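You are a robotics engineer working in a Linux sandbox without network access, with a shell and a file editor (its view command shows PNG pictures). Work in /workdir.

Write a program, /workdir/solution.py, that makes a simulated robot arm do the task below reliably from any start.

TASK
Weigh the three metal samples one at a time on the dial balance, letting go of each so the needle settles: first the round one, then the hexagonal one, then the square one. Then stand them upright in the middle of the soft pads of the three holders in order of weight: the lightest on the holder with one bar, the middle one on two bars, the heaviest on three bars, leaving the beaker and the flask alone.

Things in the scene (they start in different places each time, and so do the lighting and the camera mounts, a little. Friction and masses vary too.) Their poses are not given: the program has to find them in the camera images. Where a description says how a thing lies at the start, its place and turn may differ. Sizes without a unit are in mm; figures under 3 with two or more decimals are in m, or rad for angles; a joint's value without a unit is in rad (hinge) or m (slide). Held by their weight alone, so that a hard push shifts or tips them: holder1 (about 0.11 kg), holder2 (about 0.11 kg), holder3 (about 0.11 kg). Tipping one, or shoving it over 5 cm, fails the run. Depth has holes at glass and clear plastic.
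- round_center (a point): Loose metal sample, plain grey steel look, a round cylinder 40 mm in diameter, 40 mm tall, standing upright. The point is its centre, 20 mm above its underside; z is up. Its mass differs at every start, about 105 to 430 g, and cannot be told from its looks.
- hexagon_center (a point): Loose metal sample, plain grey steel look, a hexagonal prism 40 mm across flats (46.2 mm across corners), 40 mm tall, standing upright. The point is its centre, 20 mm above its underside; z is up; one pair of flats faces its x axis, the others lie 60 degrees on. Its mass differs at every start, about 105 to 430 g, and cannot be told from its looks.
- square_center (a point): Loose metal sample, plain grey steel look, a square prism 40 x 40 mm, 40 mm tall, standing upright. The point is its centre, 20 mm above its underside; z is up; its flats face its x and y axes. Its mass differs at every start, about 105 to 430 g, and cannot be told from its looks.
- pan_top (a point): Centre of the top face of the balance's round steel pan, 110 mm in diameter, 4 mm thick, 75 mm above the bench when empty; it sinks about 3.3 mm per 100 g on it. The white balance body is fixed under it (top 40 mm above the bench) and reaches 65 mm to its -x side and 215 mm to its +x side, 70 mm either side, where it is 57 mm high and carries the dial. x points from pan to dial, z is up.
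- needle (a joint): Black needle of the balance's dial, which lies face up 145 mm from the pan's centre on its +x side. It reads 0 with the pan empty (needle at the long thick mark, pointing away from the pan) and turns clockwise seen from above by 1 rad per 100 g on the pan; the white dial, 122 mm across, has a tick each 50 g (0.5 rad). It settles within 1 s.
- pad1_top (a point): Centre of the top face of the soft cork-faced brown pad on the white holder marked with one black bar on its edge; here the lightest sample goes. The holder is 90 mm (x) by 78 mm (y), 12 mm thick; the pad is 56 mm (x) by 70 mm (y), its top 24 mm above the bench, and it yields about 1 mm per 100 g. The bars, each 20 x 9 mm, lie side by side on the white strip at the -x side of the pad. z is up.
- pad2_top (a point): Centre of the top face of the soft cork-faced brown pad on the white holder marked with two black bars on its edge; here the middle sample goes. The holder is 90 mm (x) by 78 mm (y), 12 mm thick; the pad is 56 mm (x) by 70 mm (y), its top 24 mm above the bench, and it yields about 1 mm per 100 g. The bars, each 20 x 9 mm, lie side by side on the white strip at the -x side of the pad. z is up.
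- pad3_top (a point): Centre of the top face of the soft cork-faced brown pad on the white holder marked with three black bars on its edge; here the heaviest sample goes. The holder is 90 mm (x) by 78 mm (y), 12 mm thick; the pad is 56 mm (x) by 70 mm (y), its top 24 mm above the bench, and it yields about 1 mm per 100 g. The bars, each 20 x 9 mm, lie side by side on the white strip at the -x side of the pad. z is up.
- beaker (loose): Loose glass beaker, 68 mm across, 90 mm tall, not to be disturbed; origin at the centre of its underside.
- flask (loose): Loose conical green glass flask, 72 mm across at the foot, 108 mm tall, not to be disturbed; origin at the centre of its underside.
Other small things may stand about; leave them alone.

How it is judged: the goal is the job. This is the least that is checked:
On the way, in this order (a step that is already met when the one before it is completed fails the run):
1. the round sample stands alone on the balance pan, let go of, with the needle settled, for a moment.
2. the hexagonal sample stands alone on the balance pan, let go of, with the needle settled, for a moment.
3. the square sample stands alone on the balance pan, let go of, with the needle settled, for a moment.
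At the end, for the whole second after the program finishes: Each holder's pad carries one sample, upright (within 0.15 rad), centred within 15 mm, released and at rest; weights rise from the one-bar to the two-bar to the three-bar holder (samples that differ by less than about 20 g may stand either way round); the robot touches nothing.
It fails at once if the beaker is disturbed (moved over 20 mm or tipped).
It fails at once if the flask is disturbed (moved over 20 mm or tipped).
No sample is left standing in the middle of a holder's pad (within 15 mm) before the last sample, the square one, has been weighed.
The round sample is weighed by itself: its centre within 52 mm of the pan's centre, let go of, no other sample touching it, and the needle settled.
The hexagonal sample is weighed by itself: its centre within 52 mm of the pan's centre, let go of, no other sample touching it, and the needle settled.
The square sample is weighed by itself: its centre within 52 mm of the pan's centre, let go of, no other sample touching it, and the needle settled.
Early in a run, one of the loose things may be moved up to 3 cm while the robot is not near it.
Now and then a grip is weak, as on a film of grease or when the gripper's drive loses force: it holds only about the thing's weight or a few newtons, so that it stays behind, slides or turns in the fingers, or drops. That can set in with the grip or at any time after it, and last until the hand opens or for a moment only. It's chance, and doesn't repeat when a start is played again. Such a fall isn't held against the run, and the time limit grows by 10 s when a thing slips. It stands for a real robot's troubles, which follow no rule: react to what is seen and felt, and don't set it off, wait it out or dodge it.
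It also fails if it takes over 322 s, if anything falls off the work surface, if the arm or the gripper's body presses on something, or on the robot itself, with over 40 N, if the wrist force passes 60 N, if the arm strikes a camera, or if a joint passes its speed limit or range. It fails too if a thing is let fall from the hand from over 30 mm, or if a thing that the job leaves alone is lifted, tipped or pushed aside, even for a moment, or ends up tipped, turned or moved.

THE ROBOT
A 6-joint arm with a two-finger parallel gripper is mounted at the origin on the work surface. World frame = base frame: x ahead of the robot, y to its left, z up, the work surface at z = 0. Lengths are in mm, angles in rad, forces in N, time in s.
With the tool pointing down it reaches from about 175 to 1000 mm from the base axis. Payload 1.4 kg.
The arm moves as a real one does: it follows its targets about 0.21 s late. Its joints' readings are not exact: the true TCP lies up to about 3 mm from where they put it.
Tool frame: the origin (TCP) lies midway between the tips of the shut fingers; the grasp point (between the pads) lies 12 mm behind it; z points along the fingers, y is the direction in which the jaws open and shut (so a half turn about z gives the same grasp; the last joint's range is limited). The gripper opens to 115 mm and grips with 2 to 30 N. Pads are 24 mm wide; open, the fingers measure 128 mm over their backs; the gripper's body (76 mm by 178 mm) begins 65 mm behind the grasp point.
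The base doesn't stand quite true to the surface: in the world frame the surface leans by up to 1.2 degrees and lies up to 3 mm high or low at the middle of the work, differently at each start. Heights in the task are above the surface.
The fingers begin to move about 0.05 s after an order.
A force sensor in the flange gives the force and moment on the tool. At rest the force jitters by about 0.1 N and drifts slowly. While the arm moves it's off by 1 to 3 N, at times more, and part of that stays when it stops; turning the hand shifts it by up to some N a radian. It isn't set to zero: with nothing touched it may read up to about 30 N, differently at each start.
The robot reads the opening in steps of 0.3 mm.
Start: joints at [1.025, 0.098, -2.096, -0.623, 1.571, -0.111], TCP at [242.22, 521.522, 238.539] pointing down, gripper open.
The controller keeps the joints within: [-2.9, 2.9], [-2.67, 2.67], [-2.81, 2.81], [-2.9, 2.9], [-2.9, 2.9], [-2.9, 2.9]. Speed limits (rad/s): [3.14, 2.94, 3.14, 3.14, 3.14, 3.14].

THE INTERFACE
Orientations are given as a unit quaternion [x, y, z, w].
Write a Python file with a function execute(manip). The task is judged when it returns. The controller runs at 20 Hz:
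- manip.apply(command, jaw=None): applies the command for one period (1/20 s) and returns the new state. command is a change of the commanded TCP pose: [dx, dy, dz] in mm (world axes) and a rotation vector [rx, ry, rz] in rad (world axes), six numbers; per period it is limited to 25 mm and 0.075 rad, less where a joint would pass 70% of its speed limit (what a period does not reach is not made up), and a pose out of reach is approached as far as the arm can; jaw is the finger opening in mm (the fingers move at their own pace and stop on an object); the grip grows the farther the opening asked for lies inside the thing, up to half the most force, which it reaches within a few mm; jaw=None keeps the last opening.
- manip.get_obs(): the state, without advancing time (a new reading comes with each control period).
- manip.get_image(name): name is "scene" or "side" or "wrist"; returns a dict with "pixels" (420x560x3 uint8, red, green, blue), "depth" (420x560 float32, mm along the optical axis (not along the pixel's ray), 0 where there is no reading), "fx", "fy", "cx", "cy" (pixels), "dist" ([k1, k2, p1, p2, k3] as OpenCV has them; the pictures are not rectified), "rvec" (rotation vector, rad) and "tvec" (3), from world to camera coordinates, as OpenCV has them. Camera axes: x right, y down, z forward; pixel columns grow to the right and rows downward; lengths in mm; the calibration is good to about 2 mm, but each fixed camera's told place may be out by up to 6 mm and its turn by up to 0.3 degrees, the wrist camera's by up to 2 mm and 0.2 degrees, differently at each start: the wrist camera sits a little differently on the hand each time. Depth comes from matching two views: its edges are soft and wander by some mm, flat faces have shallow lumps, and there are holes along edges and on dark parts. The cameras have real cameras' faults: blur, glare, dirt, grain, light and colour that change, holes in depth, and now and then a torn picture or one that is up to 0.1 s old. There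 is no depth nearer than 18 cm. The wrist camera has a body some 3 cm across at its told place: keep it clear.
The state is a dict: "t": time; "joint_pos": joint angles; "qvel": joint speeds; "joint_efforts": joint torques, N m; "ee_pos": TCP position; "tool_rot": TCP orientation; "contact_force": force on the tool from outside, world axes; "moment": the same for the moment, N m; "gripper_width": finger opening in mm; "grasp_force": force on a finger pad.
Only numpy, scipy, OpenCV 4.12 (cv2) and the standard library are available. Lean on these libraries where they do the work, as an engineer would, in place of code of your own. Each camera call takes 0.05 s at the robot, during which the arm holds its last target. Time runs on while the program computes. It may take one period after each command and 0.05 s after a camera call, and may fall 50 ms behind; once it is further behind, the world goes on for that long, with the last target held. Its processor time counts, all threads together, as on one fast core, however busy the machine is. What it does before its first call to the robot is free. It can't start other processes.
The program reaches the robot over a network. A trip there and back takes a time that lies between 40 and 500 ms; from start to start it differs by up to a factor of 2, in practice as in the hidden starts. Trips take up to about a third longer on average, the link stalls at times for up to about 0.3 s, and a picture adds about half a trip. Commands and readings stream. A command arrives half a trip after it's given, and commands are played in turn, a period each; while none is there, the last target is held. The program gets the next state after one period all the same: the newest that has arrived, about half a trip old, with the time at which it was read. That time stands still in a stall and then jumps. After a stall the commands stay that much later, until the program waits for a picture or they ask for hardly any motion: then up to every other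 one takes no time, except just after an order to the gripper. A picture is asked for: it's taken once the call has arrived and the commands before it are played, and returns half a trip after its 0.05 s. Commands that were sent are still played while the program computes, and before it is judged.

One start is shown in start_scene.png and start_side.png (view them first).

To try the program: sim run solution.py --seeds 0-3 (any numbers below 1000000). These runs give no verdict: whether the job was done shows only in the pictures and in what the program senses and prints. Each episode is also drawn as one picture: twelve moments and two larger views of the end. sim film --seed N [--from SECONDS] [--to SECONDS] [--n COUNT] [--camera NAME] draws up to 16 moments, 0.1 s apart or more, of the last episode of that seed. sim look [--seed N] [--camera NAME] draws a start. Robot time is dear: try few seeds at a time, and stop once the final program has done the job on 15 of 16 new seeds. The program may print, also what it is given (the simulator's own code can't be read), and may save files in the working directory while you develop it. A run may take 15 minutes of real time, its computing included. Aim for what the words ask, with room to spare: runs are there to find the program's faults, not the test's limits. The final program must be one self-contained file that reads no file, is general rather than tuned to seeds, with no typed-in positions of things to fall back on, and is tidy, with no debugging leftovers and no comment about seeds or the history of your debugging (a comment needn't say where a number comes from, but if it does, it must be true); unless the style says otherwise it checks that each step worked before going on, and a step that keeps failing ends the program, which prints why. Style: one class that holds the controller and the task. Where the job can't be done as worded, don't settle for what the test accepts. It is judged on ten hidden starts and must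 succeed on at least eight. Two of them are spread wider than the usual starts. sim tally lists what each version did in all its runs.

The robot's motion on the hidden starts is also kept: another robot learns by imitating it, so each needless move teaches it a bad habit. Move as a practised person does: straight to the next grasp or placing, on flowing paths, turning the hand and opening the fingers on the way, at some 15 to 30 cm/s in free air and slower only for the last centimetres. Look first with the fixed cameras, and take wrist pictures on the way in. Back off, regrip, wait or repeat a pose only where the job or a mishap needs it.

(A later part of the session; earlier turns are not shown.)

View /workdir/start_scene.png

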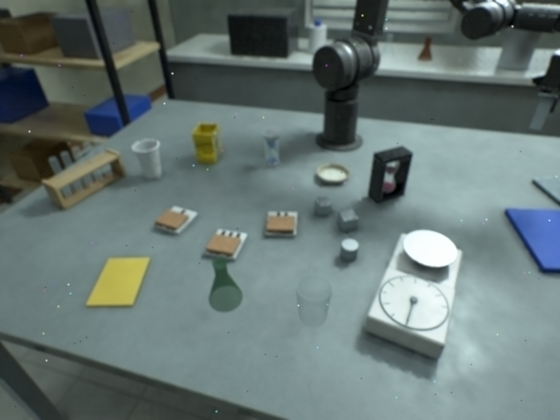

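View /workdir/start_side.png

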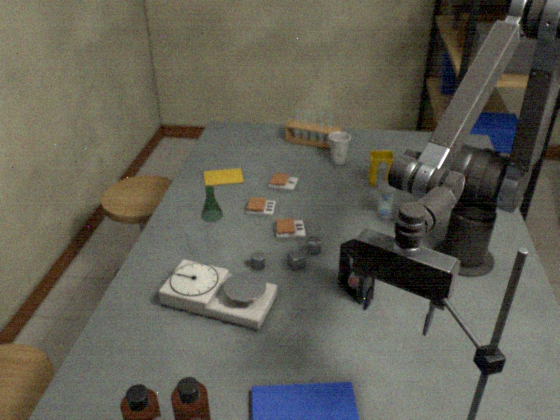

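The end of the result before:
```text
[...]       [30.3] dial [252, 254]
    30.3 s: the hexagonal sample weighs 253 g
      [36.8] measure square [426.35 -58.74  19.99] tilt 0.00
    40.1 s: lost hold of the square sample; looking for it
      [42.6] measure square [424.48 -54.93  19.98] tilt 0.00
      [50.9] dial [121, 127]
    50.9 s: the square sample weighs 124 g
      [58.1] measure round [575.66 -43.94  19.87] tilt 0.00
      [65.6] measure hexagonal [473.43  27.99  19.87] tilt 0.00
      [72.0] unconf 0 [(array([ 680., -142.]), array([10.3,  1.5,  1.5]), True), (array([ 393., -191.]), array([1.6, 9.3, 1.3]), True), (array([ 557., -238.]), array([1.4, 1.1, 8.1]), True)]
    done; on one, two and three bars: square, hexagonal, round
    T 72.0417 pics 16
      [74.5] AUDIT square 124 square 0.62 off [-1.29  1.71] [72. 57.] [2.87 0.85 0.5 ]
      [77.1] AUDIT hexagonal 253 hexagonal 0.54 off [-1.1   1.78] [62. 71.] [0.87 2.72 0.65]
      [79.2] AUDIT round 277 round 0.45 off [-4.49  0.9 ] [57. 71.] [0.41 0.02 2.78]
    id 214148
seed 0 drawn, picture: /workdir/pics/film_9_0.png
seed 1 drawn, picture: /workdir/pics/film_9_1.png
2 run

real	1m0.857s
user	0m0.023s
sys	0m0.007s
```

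View /workdir/pics/film_9_1.png

```bash
cd /workdir; cat > pl.py <<'E'
import pickle,sys,numpy as np,cv2
from scipy.spatial.transform import Rotation as R
ims,log,H=pickle.load(open(f'data/r{sys.argv[1]}.pkl','rb'))
O=[l[2] for l in log];t=np.array([o['t'] for o in O]);P=np.array([o['ee_pos'] for o in O])
t0,t1=(float(sys.argv[2]),float(sys.argv[3])) if len(sys.argv)>2 else (0,t[-1])
img=np.full((1250,1700,3),255,np.uint8)
def pl(y,row,lo,hi,name):
    Y=row*140+135-(np.array(y)-lo)/(hi-lo)*130;cv2.polylines(img,[np.c_[(t-t0)/(t1-t0)*1700,Y].astype(np.int32)],False,(150,0,0));cv2.putText(img,f'{name} {lo}..{hi}',(5,row*140+15),0,.5,(0,0,255));cv2.line(img,(0,row*140+135),(1700,row*140+135),(200,200,200))
C=np.array([l[0] for l in log])
pl(P[:,2],0,0,300,'z');pl(np.r_[0,np.linalg.norm(np.diff(P,axis=0),axis=1)/np.maximum(np.diff(t),.02)],1,0,400,'v');pl([o['gripper_width'] for o in O],2,30,75,'w');pl([o['grasp_force'] for o in O],3,0,20,'gf');pl([o['contact_force'][2]-O[0]['contact_force'][2] for o in O],4,-10,20,'fz')
for s in range(int(t0),int(t1),5 if t1-t0>30 else 1): cv2.putText(img,str(s),(int((s-t0)/(t1-t0)*1700),712),0,.4,(0,0,0))
m=cv2.applyColorMap(np.clip(H*2,0,255).astype(np.uint8),cv2.COLORMAP_TURBO);m=cv2.resize(m,None,fx=2,fy=2)
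k=(t>=t0)&(t<=t1)
cv2.polylines(m,[np.c_[(P[k,1]+900)/1.5,P[k,0]/1.5].astype(np.int32)],False,(255,255,255));img[720:1250,:850]=m[90:620,200:1050]
cv2.polylines(img,[np.c_[1250+P[k,1],1240-P[k,2]].astype(np.int32)],False,(0,0,0))
cv2.imwrite('o.png',img)
E
python3 pl.py 214148 0 73
```

View /workdir/o.png

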